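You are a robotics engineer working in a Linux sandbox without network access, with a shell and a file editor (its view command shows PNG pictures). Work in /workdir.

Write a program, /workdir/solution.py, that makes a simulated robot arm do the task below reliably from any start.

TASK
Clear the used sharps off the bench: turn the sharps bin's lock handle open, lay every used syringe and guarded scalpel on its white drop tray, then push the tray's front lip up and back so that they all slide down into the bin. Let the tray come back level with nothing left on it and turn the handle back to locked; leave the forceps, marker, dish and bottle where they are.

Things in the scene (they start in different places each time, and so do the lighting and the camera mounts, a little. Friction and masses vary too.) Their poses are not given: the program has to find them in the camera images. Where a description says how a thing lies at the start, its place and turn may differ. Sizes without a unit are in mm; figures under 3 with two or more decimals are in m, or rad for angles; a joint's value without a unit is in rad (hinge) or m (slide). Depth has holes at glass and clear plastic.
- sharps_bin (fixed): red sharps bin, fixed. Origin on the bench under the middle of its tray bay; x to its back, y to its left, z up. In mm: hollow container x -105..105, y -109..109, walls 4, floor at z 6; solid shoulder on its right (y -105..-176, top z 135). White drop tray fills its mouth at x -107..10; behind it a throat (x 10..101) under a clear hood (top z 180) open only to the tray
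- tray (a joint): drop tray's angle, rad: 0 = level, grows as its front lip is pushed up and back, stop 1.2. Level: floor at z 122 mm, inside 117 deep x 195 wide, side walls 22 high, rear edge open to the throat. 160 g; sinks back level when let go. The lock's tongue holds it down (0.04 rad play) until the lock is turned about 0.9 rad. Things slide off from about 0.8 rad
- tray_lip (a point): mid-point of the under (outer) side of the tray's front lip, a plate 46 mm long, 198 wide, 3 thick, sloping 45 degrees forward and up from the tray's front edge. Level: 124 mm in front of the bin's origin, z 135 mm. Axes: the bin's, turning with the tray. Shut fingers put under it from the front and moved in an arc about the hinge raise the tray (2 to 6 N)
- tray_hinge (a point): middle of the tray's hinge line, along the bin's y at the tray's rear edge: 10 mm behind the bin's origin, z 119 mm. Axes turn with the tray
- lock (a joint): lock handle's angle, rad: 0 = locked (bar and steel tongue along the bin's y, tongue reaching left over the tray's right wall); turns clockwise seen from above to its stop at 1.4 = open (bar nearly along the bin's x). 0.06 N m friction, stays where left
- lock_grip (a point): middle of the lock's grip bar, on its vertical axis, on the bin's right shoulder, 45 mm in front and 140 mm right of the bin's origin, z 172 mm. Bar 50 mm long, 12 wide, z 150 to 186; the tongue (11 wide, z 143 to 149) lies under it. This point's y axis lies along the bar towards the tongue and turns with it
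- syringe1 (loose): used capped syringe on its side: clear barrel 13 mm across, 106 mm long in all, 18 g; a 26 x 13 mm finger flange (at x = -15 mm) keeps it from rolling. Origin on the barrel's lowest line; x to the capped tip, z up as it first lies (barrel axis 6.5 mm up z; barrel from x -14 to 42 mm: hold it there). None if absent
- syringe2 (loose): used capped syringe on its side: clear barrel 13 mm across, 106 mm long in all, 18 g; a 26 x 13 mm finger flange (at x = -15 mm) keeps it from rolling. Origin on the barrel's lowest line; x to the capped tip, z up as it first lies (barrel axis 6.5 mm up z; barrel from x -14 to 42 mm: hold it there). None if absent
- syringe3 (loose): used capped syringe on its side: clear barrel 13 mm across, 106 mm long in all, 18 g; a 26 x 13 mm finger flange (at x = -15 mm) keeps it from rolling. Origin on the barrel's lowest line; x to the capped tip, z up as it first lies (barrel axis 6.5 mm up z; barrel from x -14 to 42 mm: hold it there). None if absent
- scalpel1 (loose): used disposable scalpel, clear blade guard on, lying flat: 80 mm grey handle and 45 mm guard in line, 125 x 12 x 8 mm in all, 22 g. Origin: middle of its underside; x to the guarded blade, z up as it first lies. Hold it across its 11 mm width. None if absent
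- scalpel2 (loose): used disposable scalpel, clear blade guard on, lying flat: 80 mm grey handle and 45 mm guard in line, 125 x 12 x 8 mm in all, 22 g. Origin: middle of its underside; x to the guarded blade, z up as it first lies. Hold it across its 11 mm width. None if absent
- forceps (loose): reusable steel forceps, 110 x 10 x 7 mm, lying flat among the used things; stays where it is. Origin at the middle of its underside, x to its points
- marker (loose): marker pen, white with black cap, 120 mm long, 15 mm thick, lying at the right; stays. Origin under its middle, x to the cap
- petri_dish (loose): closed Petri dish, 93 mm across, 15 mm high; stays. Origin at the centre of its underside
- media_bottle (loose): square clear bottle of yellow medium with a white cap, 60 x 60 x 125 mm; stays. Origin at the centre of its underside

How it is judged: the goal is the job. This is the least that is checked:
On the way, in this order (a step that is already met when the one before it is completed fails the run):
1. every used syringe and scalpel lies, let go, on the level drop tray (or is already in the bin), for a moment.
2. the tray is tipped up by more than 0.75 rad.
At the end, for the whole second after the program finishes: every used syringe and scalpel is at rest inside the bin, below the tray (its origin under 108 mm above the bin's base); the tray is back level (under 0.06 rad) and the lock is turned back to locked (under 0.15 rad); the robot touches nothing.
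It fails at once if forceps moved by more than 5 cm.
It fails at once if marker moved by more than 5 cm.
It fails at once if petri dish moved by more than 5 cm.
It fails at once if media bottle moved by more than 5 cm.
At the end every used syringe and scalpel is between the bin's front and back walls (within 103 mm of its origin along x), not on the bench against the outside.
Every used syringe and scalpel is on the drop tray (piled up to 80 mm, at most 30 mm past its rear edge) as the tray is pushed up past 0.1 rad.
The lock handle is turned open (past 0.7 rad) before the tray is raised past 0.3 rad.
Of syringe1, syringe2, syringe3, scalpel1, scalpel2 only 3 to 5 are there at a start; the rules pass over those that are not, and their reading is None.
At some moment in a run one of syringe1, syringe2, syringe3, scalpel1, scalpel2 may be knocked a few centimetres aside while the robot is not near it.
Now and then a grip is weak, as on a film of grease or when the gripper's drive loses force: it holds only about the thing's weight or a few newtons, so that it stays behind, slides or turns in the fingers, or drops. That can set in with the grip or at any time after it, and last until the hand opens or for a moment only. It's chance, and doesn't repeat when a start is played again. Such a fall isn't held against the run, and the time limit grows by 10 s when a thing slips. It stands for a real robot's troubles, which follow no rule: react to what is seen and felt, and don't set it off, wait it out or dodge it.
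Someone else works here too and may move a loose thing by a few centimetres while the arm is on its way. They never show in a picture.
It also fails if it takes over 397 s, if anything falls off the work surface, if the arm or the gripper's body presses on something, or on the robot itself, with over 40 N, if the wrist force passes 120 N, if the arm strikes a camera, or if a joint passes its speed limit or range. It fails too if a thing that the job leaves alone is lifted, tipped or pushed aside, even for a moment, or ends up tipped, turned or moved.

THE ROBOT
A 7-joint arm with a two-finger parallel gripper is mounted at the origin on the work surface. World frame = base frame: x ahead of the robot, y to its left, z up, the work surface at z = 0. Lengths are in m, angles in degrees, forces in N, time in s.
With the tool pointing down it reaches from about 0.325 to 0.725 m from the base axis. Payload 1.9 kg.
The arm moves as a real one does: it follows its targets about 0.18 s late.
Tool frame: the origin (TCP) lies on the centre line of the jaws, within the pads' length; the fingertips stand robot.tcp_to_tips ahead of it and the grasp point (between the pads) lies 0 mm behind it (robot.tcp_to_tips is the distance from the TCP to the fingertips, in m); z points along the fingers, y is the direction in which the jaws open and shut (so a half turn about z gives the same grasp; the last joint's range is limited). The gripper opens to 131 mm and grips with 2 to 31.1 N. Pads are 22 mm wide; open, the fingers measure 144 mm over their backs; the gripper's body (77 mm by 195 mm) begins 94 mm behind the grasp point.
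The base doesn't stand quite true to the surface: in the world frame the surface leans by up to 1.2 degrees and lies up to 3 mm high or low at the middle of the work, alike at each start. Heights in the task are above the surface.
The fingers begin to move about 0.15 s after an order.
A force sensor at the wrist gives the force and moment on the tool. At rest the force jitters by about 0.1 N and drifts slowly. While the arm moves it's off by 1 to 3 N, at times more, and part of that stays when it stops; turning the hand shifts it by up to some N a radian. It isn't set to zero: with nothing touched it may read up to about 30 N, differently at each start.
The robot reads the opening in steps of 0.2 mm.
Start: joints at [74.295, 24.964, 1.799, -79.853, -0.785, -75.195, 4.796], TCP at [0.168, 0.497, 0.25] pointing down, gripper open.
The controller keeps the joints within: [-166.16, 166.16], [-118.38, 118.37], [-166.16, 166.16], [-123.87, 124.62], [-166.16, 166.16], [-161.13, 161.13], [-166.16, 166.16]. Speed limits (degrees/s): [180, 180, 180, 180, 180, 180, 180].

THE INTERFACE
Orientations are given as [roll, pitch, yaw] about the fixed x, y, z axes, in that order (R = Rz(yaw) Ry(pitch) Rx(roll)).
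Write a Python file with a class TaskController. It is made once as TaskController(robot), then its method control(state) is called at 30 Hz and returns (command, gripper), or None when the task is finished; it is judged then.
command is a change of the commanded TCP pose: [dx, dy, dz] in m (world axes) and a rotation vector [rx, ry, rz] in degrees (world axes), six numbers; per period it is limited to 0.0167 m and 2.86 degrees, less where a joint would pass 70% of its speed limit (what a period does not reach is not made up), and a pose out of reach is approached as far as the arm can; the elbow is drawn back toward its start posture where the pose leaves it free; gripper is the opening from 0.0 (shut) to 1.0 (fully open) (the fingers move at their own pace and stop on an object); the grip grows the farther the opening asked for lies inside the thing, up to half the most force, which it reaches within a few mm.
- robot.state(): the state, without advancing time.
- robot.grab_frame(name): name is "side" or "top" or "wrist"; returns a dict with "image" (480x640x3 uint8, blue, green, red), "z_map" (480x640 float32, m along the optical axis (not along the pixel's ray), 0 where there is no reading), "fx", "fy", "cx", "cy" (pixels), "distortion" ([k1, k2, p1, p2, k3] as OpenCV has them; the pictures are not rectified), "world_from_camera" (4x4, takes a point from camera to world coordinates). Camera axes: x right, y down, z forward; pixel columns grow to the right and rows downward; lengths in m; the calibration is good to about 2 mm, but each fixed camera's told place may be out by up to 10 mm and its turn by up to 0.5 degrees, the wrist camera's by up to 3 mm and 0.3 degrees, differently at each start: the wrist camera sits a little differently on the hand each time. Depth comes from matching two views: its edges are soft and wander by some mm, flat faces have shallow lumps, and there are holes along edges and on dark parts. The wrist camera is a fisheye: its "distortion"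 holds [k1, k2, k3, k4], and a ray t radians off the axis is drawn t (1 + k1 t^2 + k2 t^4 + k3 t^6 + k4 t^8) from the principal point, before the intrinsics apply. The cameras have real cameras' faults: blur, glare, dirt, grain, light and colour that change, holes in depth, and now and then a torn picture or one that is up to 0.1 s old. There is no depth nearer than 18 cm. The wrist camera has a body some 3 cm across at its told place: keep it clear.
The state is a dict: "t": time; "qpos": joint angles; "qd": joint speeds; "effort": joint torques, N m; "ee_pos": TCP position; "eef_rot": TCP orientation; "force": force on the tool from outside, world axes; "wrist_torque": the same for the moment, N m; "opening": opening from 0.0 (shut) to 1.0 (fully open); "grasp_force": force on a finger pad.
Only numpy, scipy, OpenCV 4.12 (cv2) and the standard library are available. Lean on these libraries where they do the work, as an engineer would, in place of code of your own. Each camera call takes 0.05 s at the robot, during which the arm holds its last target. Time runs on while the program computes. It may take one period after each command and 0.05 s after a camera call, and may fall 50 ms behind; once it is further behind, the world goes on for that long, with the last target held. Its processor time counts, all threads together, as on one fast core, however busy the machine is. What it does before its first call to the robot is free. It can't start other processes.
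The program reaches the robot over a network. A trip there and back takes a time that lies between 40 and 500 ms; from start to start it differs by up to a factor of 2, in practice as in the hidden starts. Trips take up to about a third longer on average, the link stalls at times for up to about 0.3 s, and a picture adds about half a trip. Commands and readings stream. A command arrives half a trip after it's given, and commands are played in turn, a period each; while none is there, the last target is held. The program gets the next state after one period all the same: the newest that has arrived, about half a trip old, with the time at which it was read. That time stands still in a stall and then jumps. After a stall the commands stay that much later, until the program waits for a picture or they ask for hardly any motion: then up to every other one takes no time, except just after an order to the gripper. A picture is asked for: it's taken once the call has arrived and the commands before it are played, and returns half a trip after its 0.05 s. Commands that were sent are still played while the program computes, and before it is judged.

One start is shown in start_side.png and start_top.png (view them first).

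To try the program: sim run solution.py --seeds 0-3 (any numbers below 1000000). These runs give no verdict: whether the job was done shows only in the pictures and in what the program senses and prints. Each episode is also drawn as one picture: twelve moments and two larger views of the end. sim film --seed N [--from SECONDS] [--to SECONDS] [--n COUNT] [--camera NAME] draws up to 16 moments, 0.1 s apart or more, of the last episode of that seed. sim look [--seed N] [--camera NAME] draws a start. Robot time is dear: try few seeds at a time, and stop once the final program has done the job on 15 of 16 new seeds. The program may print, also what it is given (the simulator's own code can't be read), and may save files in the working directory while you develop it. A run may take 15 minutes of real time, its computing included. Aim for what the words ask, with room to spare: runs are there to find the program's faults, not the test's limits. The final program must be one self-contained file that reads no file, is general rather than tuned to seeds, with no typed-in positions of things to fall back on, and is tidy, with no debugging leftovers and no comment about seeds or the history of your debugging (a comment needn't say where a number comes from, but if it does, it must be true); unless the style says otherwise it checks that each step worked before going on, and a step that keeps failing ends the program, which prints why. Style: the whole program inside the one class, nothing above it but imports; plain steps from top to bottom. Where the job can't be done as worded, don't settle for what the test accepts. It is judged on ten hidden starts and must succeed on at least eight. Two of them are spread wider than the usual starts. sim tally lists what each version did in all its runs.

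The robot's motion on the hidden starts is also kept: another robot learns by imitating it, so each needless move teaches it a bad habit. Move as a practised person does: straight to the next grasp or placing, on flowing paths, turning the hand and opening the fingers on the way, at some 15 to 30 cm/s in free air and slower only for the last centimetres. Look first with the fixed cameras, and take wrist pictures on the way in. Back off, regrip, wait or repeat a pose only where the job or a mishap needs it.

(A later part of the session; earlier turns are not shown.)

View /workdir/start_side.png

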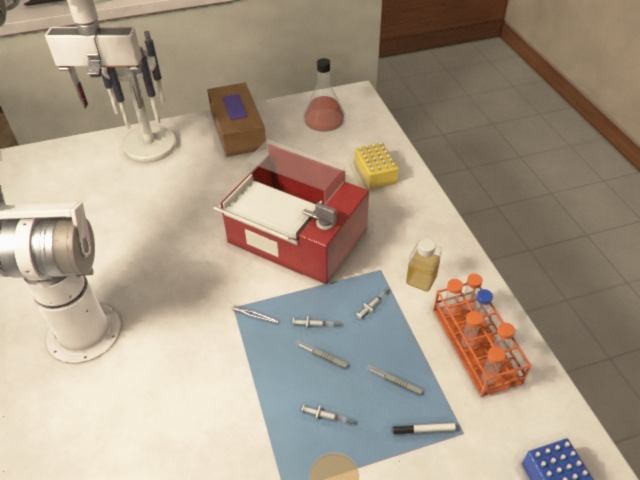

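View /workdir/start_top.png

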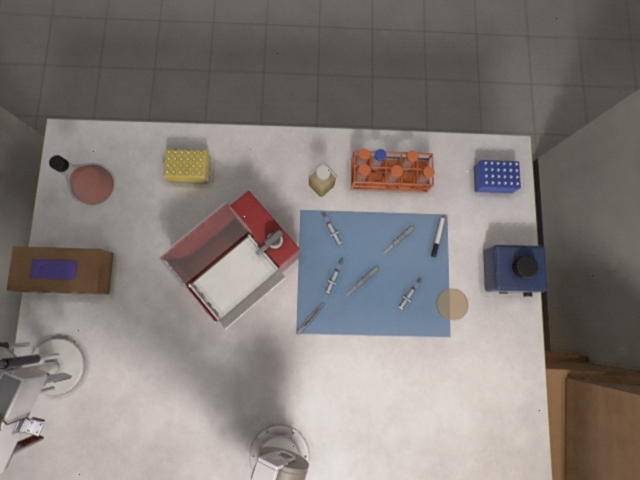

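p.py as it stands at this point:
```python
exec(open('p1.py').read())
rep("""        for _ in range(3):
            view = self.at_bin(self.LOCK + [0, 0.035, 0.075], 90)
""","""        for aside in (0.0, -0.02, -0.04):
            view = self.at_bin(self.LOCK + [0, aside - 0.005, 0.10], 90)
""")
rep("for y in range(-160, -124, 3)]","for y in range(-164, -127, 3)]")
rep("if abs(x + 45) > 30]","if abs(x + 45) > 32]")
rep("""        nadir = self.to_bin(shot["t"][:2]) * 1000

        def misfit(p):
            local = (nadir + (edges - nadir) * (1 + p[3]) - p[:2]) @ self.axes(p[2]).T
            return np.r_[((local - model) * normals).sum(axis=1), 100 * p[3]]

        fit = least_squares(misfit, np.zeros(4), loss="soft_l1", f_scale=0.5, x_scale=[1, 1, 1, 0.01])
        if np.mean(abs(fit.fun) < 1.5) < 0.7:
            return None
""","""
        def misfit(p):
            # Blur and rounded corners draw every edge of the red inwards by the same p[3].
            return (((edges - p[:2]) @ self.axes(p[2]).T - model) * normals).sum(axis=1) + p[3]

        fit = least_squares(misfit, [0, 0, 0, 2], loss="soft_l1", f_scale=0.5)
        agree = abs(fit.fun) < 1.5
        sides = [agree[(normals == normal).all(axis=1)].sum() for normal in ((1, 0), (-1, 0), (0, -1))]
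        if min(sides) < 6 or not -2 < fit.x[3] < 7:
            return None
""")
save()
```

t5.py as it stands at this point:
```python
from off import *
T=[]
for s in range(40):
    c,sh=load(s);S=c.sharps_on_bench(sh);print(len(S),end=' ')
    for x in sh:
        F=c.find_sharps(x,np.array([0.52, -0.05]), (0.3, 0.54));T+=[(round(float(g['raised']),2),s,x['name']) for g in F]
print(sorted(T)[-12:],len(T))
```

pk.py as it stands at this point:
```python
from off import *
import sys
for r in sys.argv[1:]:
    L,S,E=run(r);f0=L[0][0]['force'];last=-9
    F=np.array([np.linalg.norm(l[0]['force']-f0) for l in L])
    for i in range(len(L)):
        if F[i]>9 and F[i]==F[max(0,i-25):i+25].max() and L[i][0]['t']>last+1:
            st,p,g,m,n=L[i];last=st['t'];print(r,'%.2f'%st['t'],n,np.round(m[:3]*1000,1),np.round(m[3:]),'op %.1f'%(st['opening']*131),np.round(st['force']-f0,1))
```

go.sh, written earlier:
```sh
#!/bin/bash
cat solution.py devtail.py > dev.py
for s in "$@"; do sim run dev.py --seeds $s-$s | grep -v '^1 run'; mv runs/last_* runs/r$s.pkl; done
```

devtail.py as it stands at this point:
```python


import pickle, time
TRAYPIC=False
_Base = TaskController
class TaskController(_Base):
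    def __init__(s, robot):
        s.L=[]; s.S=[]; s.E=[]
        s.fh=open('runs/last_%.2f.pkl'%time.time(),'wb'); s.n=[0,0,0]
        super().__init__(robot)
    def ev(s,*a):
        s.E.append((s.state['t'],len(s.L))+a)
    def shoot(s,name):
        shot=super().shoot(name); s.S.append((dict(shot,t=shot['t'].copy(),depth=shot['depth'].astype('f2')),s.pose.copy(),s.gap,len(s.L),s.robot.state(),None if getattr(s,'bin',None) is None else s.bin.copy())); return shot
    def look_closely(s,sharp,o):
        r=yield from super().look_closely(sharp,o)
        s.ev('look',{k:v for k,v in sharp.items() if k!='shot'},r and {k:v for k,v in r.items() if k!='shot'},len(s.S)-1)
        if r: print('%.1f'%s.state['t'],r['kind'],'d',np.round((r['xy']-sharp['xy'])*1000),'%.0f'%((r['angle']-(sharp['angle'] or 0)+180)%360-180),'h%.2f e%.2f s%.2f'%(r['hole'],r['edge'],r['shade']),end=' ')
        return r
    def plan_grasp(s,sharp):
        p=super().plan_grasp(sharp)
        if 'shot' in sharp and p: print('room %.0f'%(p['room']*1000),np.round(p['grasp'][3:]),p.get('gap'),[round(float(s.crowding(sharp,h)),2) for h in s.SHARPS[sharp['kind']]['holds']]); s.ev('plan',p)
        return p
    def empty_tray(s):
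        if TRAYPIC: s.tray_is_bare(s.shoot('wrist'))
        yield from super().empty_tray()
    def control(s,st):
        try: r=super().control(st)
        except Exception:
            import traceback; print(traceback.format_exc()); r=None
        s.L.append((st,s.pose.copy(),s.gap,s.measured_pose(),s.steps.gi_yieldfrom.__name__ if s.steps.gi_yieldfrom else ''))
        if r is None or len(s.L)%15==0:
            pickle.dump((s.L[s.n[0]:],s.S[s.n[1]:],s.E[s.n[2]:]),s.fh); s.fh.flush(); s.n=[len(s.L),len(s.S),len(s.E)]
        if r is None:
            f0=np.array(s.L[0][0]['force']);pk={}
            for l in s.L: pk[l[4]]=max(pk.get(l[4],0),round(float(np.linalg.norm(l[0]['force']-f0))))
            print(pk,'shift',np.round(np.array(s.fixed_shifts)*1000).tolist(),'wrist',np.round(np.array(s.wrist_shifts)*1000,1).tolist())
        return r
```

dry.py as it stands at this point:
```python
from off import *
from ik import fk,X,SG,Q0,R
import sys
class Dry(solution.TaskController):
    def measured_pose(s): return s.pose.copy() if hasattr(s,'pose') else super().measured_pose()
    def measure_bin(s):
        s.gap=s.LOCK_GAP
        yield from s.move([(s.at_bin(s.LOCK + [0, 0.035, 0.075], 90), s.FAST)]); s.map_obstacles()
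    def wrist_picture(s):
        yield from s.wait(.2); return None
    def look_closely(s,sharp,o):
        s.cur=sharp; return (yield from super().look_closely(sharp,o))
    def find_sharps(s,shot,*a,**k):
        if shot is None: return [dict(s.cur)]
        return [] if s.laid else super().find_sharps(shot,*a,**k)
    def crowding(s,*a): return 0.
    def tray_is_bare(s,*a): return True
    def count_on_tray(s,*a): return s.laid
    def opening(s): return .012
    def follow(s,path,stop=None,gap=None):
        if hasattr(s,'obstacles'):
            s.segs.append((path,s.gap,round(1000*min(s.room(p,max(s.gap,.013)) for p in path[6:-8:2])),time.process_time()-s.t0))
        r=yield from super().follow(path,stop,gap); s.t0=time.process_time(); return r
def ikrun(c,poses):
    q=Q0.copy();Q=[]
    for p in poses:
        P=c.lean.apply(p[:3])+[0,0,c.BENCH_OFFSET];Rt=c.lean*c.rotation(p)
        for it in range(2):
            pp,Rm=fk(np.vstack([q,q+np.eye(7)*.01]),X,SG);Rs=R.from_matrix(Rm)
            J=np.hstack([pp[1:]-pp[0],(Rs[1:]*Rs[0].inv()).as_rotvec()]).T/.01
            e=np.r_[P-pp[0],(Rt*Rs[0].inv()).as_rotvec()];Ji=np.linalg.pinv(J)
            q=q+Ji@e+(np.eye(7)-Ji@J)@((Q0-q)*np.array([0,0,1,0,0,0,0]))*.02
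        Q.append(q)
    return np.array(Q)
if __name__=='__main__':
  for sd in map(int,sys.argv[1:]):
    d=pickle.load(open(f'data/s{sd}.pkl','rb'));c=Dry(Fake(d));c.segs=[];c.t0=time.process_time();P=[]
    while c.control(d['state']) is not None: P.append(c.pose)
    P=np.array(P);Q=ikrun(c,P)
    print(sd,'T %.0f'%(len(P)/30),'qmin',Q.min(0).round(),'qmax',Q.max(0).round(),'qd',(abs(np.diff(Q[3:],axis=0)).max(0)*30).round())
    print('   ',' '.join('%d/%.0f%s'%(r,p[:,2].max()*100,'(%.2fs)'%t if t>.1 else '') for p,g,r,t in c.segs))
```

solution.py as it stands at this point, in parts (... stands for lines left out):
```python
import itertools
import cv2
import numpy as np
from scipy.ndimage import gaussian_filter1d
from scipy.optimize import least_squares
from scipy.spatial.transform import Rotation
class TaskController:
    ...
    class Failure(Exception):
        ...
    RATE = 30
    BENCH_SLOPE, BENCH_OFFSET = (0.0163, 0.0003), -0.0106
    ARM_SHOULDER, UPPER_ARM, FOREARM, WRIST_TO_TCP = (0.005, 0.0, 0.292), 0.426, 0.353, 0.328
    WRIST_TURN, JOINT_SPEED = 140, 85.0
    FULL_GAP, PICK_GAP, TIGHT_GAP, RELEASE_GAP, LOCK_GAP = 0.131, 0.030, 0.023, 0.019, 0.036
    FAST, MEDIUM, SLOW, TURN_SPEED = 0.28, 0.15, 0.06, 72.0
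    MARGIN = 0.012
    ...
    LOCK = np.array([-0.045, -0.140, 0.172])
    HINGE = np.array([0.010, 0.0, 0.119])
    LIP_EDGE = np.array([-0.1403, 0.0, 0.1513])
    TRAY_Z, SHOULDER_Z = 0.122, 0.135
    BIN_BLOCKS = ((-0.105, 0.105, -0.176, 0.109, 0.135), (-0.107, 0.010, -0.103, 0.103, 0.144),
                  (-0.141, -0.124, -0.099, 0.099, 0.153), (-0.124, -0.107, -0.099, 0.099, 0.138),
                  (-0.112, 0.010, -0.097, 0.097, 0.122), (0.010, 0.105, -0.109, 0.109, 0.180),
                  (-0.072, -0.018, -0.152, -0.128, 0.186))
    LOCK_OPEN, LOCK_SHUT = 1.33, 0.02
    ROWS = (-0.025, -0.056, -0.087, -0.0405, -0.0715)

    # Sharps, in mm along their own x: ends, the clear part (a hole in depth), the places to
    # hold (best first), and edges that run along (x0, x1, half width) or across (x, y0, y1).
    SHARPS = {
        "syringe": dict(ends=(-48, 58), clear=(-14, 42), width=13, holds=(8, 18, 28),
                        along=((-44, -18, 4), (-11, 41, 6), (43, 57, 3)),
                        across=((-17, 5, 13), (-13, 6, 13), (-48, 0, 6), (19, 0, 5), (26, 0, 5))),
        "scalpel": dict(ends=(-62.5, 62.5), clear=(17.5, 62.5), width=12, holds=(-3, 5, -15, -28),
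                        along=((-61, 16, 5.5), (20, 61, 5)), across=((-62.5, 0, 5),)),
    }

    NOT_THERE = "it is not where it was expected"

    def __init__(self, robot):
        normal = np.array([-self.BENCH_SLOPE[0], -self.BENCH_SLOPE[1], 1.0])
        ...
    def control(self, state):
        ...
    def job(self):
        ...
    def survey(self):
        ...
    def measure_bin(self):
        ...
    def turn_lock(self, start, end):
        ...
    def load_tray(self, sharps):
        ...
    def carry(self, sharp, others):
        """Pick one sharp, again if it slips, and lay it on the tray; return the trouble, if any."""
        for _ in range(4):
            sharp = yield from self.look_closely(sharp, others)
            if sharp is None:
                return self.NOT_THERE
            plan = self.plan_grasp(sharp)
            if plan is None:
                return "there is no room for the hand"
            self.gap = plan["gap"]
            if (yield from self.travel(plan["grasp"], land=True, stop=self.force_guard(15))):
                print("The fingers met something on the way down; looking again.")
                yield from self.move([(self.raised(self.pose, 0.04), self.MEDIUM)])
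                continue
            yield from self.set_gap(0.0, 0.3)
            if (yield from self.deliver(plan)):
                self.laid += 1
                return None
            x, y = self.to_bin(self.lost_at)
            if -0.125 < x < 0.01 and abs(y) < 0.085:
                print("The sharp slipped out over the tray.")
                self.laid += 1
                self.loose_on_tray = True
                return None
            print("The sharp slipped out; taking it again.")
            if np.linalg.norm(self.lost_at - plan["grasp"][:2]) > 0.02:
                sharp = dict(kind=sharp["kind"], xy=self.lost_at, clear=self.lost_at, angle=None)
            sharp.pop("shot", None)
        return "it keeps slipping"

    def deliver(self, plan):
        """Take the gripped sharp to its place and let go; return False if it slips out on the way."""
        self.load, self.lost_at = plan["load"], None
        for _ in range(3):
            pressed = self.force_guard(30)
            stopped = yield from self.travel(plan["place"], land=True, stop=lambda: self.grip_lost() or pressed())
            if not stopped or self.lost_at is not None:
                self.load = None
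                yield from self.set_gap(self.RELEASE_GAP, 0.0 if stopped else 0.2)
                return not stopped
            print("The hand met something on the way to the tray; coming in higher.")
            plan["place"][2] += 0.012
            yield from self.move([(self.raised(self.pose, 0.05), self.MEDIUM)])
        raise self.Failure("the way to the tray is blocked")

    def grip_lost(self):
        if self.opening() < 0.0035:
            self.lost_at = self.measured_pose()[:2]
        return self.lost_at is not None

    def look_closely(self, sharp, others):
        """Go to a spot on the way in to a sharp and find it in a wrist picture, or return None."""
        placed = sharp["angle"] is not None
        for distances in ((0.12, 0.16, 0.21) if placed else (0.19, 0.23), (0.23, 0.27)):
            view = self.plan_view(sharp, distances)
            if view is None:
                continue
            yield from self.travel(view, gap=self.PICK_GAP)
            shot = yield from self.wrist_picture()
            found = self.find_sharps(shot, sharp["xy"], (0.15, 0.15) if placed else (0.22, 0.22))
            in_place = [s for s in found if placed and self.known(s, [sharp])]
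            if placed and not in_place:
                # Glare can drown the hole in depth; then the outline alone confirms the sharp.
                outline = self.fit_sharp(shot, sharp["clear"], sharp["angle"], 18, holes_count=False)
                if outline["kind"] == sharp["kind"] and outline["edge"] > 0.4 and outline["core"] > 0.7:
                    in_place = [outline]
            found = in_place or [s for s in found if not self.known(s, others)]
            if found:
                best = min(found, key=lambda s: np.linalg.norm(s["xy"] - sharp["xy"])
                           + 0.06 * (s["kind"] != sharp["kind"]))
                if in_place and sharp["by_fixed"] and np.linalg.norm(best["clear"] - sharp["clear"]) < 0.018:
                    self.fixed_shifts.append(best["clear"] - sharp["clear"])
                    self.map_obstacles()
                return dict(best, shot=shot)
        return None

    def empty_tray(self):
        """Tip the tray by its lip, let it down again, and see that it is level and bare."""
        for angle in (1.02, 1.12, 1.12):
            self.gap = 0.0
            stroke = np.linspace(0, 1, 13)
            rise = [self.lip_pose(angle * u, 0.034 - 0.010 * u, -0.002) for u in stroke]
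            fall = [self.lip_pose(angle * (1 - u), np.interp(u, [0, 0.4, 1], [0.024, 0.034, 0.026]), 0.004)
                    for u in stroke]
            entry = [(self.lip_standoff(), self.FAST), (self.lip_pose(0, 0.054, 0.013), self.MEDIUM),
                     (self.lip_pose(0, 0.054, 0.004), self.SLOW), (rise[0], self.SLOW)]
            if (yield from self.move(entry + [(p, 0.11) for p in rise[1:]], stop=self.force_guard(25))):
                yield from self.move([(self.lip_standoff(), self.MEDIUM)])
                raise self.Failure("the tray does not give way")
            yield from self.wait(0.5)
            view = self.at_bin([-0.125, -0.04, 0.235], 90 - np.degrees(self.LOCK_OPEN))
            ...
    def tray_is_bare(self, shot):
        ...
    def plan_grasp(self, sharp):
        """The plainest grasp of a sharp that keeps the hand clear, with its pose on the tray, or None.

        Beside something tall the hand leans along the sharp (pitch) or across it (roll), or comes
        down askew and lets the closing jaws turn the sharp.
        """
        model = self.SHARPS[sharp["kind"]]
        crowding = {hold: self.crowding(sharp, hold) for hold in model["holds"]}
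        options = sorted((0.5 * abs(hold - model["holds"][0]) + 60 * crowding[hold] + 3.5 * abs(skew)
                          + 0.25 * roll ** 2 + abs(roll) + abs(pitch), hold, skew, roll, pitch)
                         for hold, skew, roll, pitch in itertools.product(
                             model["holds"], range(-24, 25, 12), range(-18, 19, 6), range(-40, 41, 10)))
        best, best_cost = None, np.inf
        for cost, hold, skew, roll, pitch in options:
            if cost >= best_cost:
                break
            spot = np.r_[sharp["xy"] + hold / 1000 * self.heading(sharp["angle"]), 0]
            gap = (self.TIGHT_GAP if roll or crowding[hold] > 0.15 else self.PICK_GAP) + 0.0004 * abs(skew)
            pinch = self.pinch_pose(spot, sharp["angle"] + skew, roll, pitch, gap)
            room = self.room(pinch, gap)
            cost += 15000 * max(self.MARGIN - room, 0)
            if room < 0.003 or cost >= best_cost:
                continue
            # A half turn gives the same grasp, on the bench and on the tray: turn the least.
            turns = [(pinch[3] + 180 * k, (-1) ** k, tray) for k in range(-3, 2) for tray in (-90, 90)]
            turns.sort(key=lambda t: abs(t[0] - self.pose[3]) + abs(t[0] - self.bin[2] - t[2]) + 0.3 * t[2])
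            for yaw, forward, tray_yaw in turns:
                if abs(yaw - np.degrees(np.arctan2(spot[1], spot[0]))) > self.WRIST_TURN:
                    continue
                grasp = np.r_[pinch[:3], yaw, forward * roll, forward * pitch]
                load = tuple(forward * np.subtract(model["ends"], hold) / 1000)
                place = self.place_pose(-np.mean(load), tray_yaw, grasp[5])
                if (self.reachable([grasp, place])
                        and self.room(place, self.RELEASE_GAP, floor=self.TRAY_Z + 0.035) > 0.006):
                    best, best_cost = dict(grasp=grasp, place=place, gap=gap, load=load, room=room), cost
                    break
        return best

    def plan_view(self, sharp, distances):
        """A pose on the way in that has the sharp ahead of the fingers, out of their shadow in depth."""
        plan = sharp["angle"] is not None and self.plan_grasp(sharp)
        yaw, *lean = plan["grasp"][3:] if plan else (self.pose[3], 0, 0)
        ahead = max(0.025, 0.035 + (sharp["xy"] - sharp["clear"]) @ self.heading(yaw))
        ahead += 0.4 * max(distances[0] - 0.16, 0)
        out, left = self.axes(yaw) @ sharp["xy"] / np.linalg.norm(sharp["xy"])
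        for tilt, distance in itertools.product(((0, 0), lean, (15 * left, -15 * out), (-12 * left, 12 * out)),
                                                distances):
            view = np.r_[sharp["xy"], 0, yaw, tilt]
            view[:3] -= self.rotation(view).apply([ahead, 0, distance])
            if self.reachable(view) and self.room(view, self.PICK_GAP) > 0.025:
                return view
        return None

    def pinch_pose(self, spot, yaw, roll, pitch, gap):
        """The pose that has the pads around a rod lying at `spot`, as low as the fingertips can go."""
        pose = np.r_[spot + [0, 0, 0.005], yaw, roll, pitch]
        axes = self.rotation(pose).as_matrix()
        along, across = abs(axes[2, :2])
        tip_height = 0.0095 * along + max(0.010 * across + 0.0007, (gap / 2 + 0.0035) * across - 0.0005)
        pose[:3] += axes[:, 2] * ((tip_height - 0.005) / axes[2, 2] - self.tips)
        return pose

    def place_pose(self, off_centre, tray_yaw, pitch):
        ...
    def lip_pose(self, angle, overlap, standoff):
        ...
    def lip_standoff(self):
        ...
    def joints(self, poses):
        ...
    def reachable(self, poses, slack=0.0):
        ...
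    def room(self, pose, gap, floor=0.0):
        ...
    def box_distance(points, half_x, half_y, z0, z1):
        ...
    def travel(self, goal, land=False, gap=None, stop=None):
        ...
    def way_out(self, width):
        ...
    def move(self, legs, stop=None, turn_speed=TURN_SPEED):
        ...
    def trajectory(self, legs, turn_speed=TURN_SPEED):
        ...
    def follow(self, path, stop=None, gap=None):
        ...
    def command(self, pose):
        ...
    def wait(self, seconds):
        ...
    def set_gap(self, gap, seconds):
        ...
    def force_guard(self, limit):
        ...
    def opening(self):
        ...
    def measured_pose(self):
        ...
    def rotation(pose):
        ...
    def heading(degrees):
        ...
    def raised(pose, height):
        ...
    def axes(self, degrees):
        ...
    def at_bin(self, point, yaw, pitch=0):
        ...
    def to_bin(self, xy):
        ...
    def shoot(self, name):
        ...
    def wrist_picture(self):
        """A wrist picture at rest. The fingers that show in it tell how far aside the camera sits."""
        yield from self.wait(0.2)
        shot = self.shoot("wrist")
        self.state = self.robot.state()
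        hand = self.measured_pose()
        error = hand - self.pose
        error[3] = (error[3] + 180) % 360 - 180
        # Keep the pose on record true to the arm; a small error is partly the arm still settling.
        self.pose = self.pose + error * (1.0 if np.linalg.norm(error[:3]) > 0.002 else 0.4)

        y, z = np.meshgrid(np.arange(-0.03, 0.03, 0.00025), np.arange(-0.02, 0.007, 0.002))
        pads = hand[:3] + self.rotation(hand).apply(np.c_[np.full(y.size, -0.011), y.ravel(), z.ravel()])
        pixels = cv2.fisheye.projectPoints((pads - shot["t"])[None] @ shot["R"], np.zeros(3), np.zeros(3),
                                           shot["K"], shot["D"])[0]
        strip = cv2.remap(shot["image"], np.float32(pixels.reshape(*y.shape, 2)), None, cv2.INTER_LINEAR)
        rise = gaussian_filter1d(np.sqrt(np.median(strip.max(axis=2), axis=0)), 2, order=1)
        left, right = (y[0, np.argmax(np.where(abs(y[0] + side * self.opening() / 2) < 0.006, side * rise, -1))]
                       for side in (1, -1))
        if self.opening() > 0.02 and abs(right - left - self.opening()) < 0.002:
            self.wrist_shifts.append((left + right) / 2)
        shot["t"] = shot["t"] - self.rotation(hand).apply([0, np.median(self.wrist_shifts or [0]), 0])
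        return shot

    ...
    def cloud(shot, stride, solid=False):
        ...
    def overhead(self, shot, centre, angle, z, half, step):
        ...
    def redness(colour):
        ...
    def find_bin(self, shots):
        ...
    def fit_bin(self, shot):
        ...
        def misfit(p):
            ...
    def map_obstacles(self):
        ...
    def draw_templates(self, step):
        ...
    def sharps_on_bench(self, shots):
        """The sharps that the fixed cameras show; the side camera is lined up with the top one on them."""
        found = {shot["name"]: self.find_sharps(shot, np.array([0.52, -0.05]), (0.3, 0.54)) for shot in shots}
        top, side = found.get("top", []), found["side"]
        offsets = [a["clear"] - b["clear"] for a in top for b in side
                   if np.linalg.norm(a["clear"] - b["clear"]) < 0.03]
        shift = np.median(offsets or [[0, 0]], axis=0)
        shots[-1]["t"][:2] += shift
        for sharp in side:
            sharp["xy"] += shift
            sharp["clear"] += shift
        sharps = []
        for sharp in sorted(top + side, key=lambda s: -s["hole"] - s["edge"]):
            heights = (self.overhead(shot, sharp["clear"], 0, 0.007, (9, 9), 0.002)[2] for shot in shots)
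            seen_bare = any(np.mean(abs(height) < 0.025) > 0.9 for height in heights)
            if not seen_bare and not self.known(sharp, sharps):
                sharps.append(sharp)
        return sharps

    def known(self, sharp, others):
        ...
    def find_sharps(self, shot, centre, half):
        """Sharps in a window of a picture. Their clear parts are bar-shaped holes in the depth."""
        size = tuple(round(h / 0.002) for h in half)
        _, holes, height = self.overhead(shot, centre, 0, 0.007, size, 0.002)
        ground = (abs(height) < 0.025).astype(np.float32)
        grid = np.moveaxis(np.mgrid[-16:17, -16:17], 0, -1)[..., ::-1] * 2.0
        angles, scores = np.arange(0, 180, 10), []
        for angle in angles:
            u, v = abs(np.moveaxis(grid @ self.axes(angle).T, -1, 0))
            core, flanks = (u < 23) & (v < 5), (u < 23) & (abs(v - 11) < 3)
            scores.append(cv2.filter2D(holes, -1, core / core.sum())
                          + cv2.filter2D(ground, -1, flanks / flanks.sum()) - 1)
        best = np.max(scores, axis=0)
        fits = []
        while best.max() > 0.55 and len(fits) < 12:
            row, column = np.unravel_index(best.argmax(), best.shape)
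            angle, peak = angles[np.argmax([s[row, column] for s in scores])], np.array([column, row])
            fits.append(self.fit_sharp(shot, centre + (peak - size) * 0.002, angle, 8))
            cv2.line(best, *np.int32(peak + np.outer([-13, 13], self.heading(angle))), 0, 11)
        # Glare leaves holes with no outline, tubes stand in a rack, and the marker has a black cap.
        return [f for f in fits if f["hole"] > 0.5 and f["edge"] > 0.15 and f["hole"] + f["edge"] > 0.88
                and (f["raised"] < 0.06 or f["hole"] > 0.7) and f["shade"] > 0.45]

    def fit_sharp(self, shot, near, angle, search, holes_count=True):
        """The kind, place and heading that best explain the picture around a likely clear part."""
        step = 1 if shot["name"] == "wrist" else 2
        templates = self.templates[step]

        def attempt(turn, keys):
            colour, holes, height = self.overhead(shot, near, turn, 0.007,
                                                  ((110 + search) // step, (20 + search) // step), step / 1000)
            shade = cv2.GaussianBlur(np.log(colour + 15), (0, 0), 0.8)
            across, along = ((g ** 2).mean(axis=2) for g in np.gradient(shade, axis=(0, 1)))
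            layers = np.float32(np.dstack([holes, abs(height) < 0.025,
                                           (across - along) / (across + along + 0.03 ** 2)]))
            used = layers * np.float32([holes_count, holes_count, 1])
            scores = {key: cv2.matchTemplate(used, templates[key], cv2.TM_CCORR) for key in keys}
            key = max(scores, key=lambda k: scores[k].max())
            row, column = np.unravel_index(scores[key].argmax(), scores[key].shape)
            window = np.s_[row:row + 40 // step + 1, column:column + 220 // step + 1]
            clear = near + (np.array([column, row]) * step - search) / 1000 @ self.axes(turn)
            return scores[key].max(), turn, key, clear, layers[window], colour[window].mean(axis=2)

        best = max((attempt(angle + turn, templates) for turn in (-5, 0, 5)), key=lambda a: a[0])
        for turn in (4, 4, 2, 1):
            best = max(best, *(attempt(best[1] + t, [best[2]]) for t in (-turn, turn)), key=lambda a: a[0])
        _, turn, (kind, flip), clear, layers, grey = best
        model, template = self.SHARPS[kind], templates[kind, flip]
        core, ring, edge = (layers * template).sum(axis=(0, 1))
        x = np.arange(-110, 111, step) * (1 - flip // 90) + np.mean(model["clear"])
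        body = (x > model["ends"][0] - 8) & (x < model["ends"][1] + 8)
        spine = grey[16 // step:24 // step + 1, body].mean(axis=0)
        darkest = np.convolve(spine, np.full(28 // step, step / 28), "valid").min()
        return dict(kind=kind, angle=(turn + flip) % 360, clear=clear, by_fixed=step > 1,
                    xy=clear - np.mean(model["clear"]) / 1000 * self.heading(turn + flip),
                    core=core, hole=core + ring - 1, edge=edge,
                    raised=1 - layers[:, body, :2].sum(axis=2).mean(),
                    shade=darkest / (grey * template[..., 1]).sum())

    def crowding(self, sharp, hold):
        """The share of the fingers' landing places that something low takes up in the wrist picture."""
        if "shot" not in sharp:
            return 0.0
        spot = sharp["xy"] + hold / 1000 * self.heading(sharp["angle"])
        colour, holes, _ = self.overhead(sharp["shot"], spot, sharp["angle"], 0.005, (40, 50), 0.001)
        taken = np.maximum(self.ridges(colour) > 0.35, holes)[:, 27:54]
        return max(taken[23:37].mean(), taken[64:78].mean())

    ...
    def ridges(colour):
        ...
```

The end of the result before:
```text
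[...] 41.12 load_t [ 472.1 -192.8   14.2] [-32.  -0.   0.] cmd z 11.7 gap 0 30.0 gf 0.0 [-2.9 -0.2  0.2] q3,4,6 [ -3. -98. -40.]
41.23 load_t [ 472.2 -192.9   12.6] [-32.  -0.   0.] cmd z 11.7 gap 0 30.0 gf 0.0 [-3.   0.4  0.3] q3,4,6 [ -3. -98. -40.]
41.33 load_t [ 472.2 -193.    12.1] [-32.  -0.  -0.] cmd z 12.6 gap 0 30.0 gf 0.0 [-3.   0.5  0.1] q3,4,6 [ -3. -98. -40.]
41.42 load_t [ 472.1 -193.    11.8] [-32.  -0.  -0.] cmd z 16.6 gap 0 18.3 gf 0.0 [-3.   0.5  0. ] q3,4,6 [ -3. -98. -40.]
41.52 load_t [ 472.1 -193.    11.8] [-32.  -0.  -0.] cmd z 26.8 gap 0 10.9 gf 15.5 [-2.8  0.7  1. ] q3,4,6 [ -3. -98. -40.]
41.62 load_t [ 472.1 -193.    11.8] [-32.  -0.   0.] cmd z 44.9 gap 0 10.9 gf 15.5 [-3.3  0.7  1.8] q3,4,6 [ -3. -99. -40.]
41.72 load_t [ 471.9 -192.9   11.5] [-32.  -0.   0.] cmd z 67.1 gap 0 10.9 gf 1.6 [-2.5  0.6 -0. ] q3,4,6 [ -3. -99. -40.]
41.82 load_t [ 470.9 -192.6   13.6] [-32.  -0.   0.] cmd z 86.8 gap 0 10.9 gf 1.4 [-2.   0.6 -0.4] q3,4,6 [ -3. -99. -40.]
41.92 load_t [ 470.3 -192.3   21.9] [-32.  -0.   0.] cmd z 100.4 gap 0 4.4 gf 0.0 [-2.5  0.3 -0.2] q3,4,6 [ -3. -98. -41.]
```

```bash
cd /workdir; cat > p.py <<'E'
exec(open('p1.py').read())
rep("""the places to
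    # hold (best first), and edges that run along (x0, x1, half width) or across (x, y0, y1).""","""the places to
    # hold with their cost, and edges that run along (x0, x1, half width) or across (x, y0, y1).""")
rep("holds=(8, 18, 28),","holds={8: 0, 18: 5, 28: 12, -31: 60},")
rep("width=12, holds=(-3, 5, -15, -28),\n","width=12,\n                        holds={-3: 0, 5: 4, -15: 6, -28: 15, -44: 35, 34: 45},\n")
rep("""(0.5 * abs(hold - model["holds"][0]) + 60 * crowding[hold] + 3.5 * abs(skew)
                          + 0.25 * roll ** 2 + abs(roll) + abs(pitch), hold""","""(model["holds"][hold] + 60 * crowding[hold] + 3.5 * abs(skew) + abs(pitch)
                          + abs(roll) * (1 + 0.25 * abs(roll) + 0.1 * abs(pitch) + 0.1 * abs(skew)), hold""")
rep("""                yield from self.set_gap(self.RELEASE_GAP, 0.0 if stopped else 0.2)
""","""                if not stopped:
                    yield from self.set_gap(max(self.RELEASE_GAP, self.opening() + 0.006), 0.2)
""")
rep("""                yield from self.travel(view, gap""" if 0 else "            yield from self.travel(view, gap=self.PICK_GAP)\n","            yield from self.travel(view, gap=self.PICK_GAP)\n")
fn('look_closely','''
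    def look_closely(self, sharp, others):
        """Go to a spot on the way in to a sharp and find it in a wrist picture, or return None."""
        doubtful = []
        for distances in ((0.12, 0.16, 0.21) if sharp["angle"] is not None else (0.19, 0.23), (0.22, 0.27)):
            view = self.plan_view(doubtful[0] if doubtful else sharp, distances)
            if view is None:
                continue
            yield from self.travel(view, gap=self.PICK_GAP)
            shot = yield from self.wrist_picture()
            seen = self.recognise(shot, sharp, others)
            if seen is None:
                continue
            unmoved = seen["kind"] == sharp["kind"] and np.linalg.norm(seen["xy"] - sharp["xy"]) < 0.018
            if seen["score"] > 1.15 and unmoved and sharp.get("by_fixed"):
                self.fixed_shifts.append(seen["xy"] - sharp["xy"])
                self.map_obstacles()
            if seen["score"] > 1.15 or (unmoved and seen["edge"] > 0.4):
                return seen
            doubtful.append(seen)
        return max(doubtful, key=lambda s: s["score"], default=None)

    def recognise(self, shot, sharp, others):
        """The sharp in a wrist picture: in its old place, or else the nearest that is none of the others."""
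        placed = sharp["angle"] is not None
        found = self.find_sharps(shot, sharp["xy"], (0.15, 0.15) if placed else (0.22, 0.22))
        in_place = [s for s in found if placed and self.known(s, [sharp])]
        if placed and not in_place:
            # Glare can drown the hole in depth; then the outline alone confirms the sharp.
            outline = self.fit_sharp(shot, sharp["clear"], sharp["angle"], (18, 18), holes_count=False)
            if outline["kind"] == sharp["kind"] and outline["edge"] > 0.4 and outline["core"] > 0.7:
                in_place = [outline]
        return min(in_place or [s for s in found if not self.known(s, others)], default=None,
                   key=lambda s: np.linalg.norm(s["xy"] - sharp["xy"]) + 0.06 * (s["kind"] != sharp["kind"])
                   - 0.1 * s["score"])
''')
rep("def fit_sharp(self, shot, near, angle, search, holes_count=True)","def fit_sharp(self, shot, near, angle, search, holes_count=True)")
rep("""            colour, holes, height = self.overhead(shot, near, turn, 0.007,
                                                  ((110 + search) // step, (20 + search) // step), step / 1000)
""","""            half = ((110 + search[0]) // step, (20 + search[1]) // step)
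            colour, holes, height = self.overhead(shot, near, turn, 0.007, half, step / 1000)
""")
rep("* 0.002, angle, 8))","* 0.002, angle, (20, 8)))")
rep("core=core, hole=core + ring - 1, edge=edge,","core=core, hole=core + ring - 1, edge=edge, score=core + ring - 1 + edge,")
rep("clear=clear, by_fixed=step > 1,","clear=clear, by_fixed=step > 1, shot=shot,")
rep('f["hole"] + f["edge"] > 0.88','f["score"] > 0.88')
rep('key=lambda s: -s["hole"] - s["edge"]','key=lambda s: -s["score"]')
rep("""        if "shot" not in sharp:
""","""        if sharp["by_fixed"]:
""")
rep("""            sharp.pop("shot", None)
""","")
rep("clear=self.lost_at, angle=None)","clear=self.lost_at, angle=None,\n                             by_fixed=False)")
rep('sharp.get("by_fixed")','sharp["by_fixed"]')
i=s.index("        for tilt, distance in itertools.product(((0, 0), lean");j=s.index("    def pinch_pose")
s=s[:i]+'''        tilts = ((0, 0), lean, (15 * left, -15 * out), (-12 * left, 12 * out), (0, -20), (15, 0), (-15, 0))
        views = []
        for tilt, distance in itertools.product(tilts, distances):
            view = np.r_[sharp["xy"], 0, yaw, tilt]
            view[:3] -= self.rotation(view).apply([ahead, 0, distance])
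            if self.reachable(view) and self.room(view, self.PICK_GAP) > 0.025:
                if self.in_sight(view, sharp["clear"]):
                    return view
                views.append(view)
        return views[0] if views else None

    def in_sight(self, view, xy):
        """Whether no obstacle comes near the line from the wrist camera to a spot on the bench."""
        line = view[:3] + self.rotation(view).apply(self.camera_mount) - np.r_[xy, 0]
        points = self.obstacles[self.obstacles[:, 2] > 0.05] - np.r_[xy, 0]
        return np.linalg.norm(np.cross(points, line), axis=1).min() > 0.018 * np.linalg.norm(line)

'''+s[j:]
rep("""        error = hand - self.pose
""","""        self.camera_mount = self.rotation(hand).inv().apply(shot["t"] - hand[:3])
        error = hand - self.pose
""")
save()
s=open('devtail.py').read()
s=s.replace("if 'shot' in sharp and p","if not sharp['by_fixed'] and p");open('devtail.py','w').write(s)
s=open('dry.py').read()
s=s.replace("s.map_obstacles()","s.map_obstacles(); s.camera_mount=[.076,.008,-.166]");open('dry.py','w').write(s)
E
python3 p.py; OMP_NUM_THREADS=1 python3 t5.py; OMP_NUM_THREADS=1 python3 dry.py 15 17 33 12 36 4 25 | grep -v Done; ./go.sh 106 108 | cut -c1-220; python3 pk.py 106 108
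```

```text
3 5 5 5 3 5 5 4 4 5 5 3 5 5 3 4 4 4 4 5 3 3 4 3 5 3 5 4 4 3 4 5 4 3 4 4 4 3 3 3 [(0.0, 38, 'side'), (0.0, 38, 'side'), (0.0, 38, 'top'), (0.0, 38, 'top'), (0.0, 38, 'top'), (0.0, 39, 'side'), (0.0, 39, 'side'), (0.0, 39, 'side'), (0.0, 39, 'top'), (0.0, 39, 'top'), (0.0, 39, 'top'), (0.03, 18, 'top')] 321
15 T 49 qmin [ -24.   10.  -14. -115.  -11.  -86. -110.] qmax [ 74.  53.  13. -49.   9. -23.  92.] qd [34. 35. 21. 75. 32. 83. 83.]
    -11/25 -11/18 -11/22 50/22 14/22 -5/20(0.14s) 7/18 50/12 5/21 8/20 16/12 4/20 6/22 12/21 10/19 14/19 -11/25 -10/25 -11/23 -11/18 -11/24
17 T 47 qmin [ -26.   10.  -13. -118.   -9.  -81. -124.] qmax [ 74.  58.  14. -52.  21. -25.   5.] qd [37. 35. 30. 74. 49. 81. 66.]
    -11/25 -11/18 -11/24 50/12 3/24 7/22 32/12 5/22 8/19 12/12 5/19 6/19 50/12 15/19 15/19 -11/25 -9/25 -11/23 -11/18 -11/24
33 T 40 qmin [ -27.    4.  -15. -123.   -7.  -84. -106.] qmax [ 74.  54.  13. -70.  21. -32.  93.] qd [36. 49. 27. 74. 15. 75. 83.]
    -11/25 -11/18 -11/22 15/12 5/22 8/24 50/12 5/20 8/19 28/12 5/22 7/20 -11/25 -7/25 -11/23 -11/18 -11/24
12 T 57 qmin [ -37.    5.  -22. -123.   -7.  -77. -117.] qmax [ 74.  59.  18. -56.  29. -35. 103.] qd [53. 35. 32. 55. 59. 57. 80.]
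    -11/25 -11/18 -11/23 15/12 4/22(0.10s) 7/22 50/12 3/20 8/19 50/12 4/21 6/21 50/12 16/22 15/22 17/12 12/22 14/20 -11/25 -5/25 -11/23 -11/18 -11/24
36 T 52 qmin [ -33.    5.  -10. -123.  -35.  -84. -107.] qmax [ 74.  60.  13. -44.   7. -31. 106.] qd [61. 34. 39. 64. 41. 70. 78.]
    -11/25 -11/18 -10/21 41/22 16/21 6/22 7/24 50/12 5/22 8/22 49/12 5/22 7/19 50/12 17/22 17/19 -11/25 -7/25 -10/23 -11/18 -11/24
4 T 43 qmin [ -29.    4.  -32. -124.  -17.  -83.  -95.] qmax [ 74.  52.  14. -51.   5. -29. 119.] qd [55. 32. 33. 53. 23. 82. 88.]
    -11/25 -11/18 -11/24 44/22 16/22 5/22 7/22 50/12 4/22 8/24 50/12 5/20 6/20 -11/25 -5/25 -11/23 -11/18 -11/24
25 T 42 qmin [ -46.    8.  -11. -118.  -10.  -84. -128.] qmax [ 74.  59.  14. -53.  21. -24.  73.] qd [35. 36. 17. 75. 48. 81. 86.]
    -11/25 -11/18 -10/21 50/12 3/21 7/22 18/12 4/22 8/21 50/12 4/21 5/19 -11/25 -9/25 -10/23 -11/18 -11/24
seed 106: ran (72.71 s, 4.33 s of it while the program computed)
  peaks (forces smoothed over 0.04 s; joint_speed as a share of its limit): {'wrist_N': 17.56, 'joint_speed': 0.48}; upsets: ['syringe2 knocked at 46.9 s']
  printed:
    13.0 syringe d [1. 5.] -1 h0.79 e0.58 s0.82 room 7 [ 79.   0. -40.] 0.039599999999999996 [0.01, 0.17, 0.28, 0.0]
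    22.1 syringe d [1. 7.] -2 h0.86 e0.68 s0.96 room 50 [-22.  -0.  -0.] 0.03 [0.01, 0.02, 0.01, 0.04]
    30.2 syringe d [1. 8.] 1 h0.88 e0.69 s0.86 room 50 [-46.   0.   0.] 0.03 [0.01, 0.01, 0.01, 0.01]
    The sharp slipped out; taking it again.
    room 50 [-46.   0.   0.] 0.03 [0.01, 0.01, 0.01, 0.01]
    34.1 syringe d [-2.  0.] 0 h0.84 e0.65 s0.87 room 50 [-46.   0.   0.] 0.03 [0.0, 0.0, 0.01, 0.01]
    The sharp slipped out; taking it again.
    room 50 [-46.   0.   0.] 0.03 [0.0, 0.0, 0.01, 0.01]
    38.1 syringe d [-1. -0.] -1 h0.86 e0.66 s0.84 room 50 [-47.   0.   0.] 0.03 [0.0, 0.01, 0.01, 0.02]
    45.0 scalpel d [2. 8.] -2 h0.87 e0.76 s0.76 room 13 [-59.  -0.  30.] 0.039599999999999996 [0.0, 0.0, 0.01, 0.01, 0.02, 0.01]
    52.5 scalpel d [ 3. 11.] -5 h0.85 e0.67 s0.98 room 13 [-35.   6.   0.] 0.023 [0.01, 0.01, 0.02, 0.02, 0.36, 0.01]
    TRAY 5 6563 -0.00017103409395715228
    Done: 5 sharps are in the bin and it is locked.
    {'measure_bin': 3, 'turn_lock': 7, 'load_tray': 18, 'empty_tray': 2, 'move': 4, '': 1} shift [[1.0, 5.0], [1.0, 7.0], [1.0, 8.0], [2.0, 8.0], [3.0, 11.0]] wrist [0.3, 0.4, -0.5, -0.2, -0.1, 0.1]
seed 106 drawn, picture: /workdir/pics/film_66_106.png
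seed 108: ran (69.57 s, 3.13 s of it while the program computed)
  peaks (forces smoothed over 0.04 s; joint_speed as a share of its limit): {'wrist_N': 9.06, 'joint_speed': 0.47}; upsets: ['syringe1 was moved 27 mm at 10.3 s', 'syringe3 knocked at 50.4 s']
  printed:
    11.2 syringe d [-6. -2.] 0 h0.89 e0.73 s0.84 room 35 [37.  0.  0.] 0.03 [0.01, 0.0, 0.0, 0.01]
    The sharp slipped out; taking it again.
    room 35 [37.  0.  0.] 0.03 [0.01, 0.0, 0.0, 0.01]
    15.3 syringe d [-1.  0.] -1 h0.89 e0.71 s0.81 room 34 [36.  0.  0.] 0.03 [0.01, 0.01, 0.01, 0.02]
    23.9 syringe d [-23. -23.] 1 h0.86 e0.72 s0.78 room 50 [23.  0.  0.] 0.03 [0.01, 0.0, 0.01, 0.65]
    32.5 syringe d [-6. -2.] 1 h0.87 e0.71 s0.81 room 50 [19.  0.  0.] 0.03 [0.02, 0.01, 0.02, 0.01]
    40.5 scalpel d [-1.  4.] -1 h0.80 e0.66 s0.98 room 15 [-128.    0.   30.] 0.03 [0.0, 0.0, 0.01, 0.02, 0.24, 0.01]
    48.6 scalpel d [0. 5.] 0 h0.86 e0.66 s0.76 room 14 [-90.  12.   0.] 0.023 [0.01, 0.01, 0.01, 0.01, 0.28, 0.0]
    TRAY 3 6574 -0.0031000085149639938
    Done: 5 sharps are in the bin and it is locked.
    {'measure_bin': 2, 'turn_lock': 9, 'load_tray': 8, 'empty_tray': 3, 'move': 7, '': 1} shift [[-6.0, -2.0], [-6.0, -2.0], [-1.0, 4.0], [0.0, 5.0]] wrist [-0.4, 0.0, 0.3, -1.0, -0.5, 0.0, -0.4]
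seed 108 drawn, picture: /workdir/pics/film_67_108.png
106 27.38 load_tray [587.9  37.9 142. ] [-56.   0.  -0.] op 12.4 [-3.8 -1.2 17.7]
```

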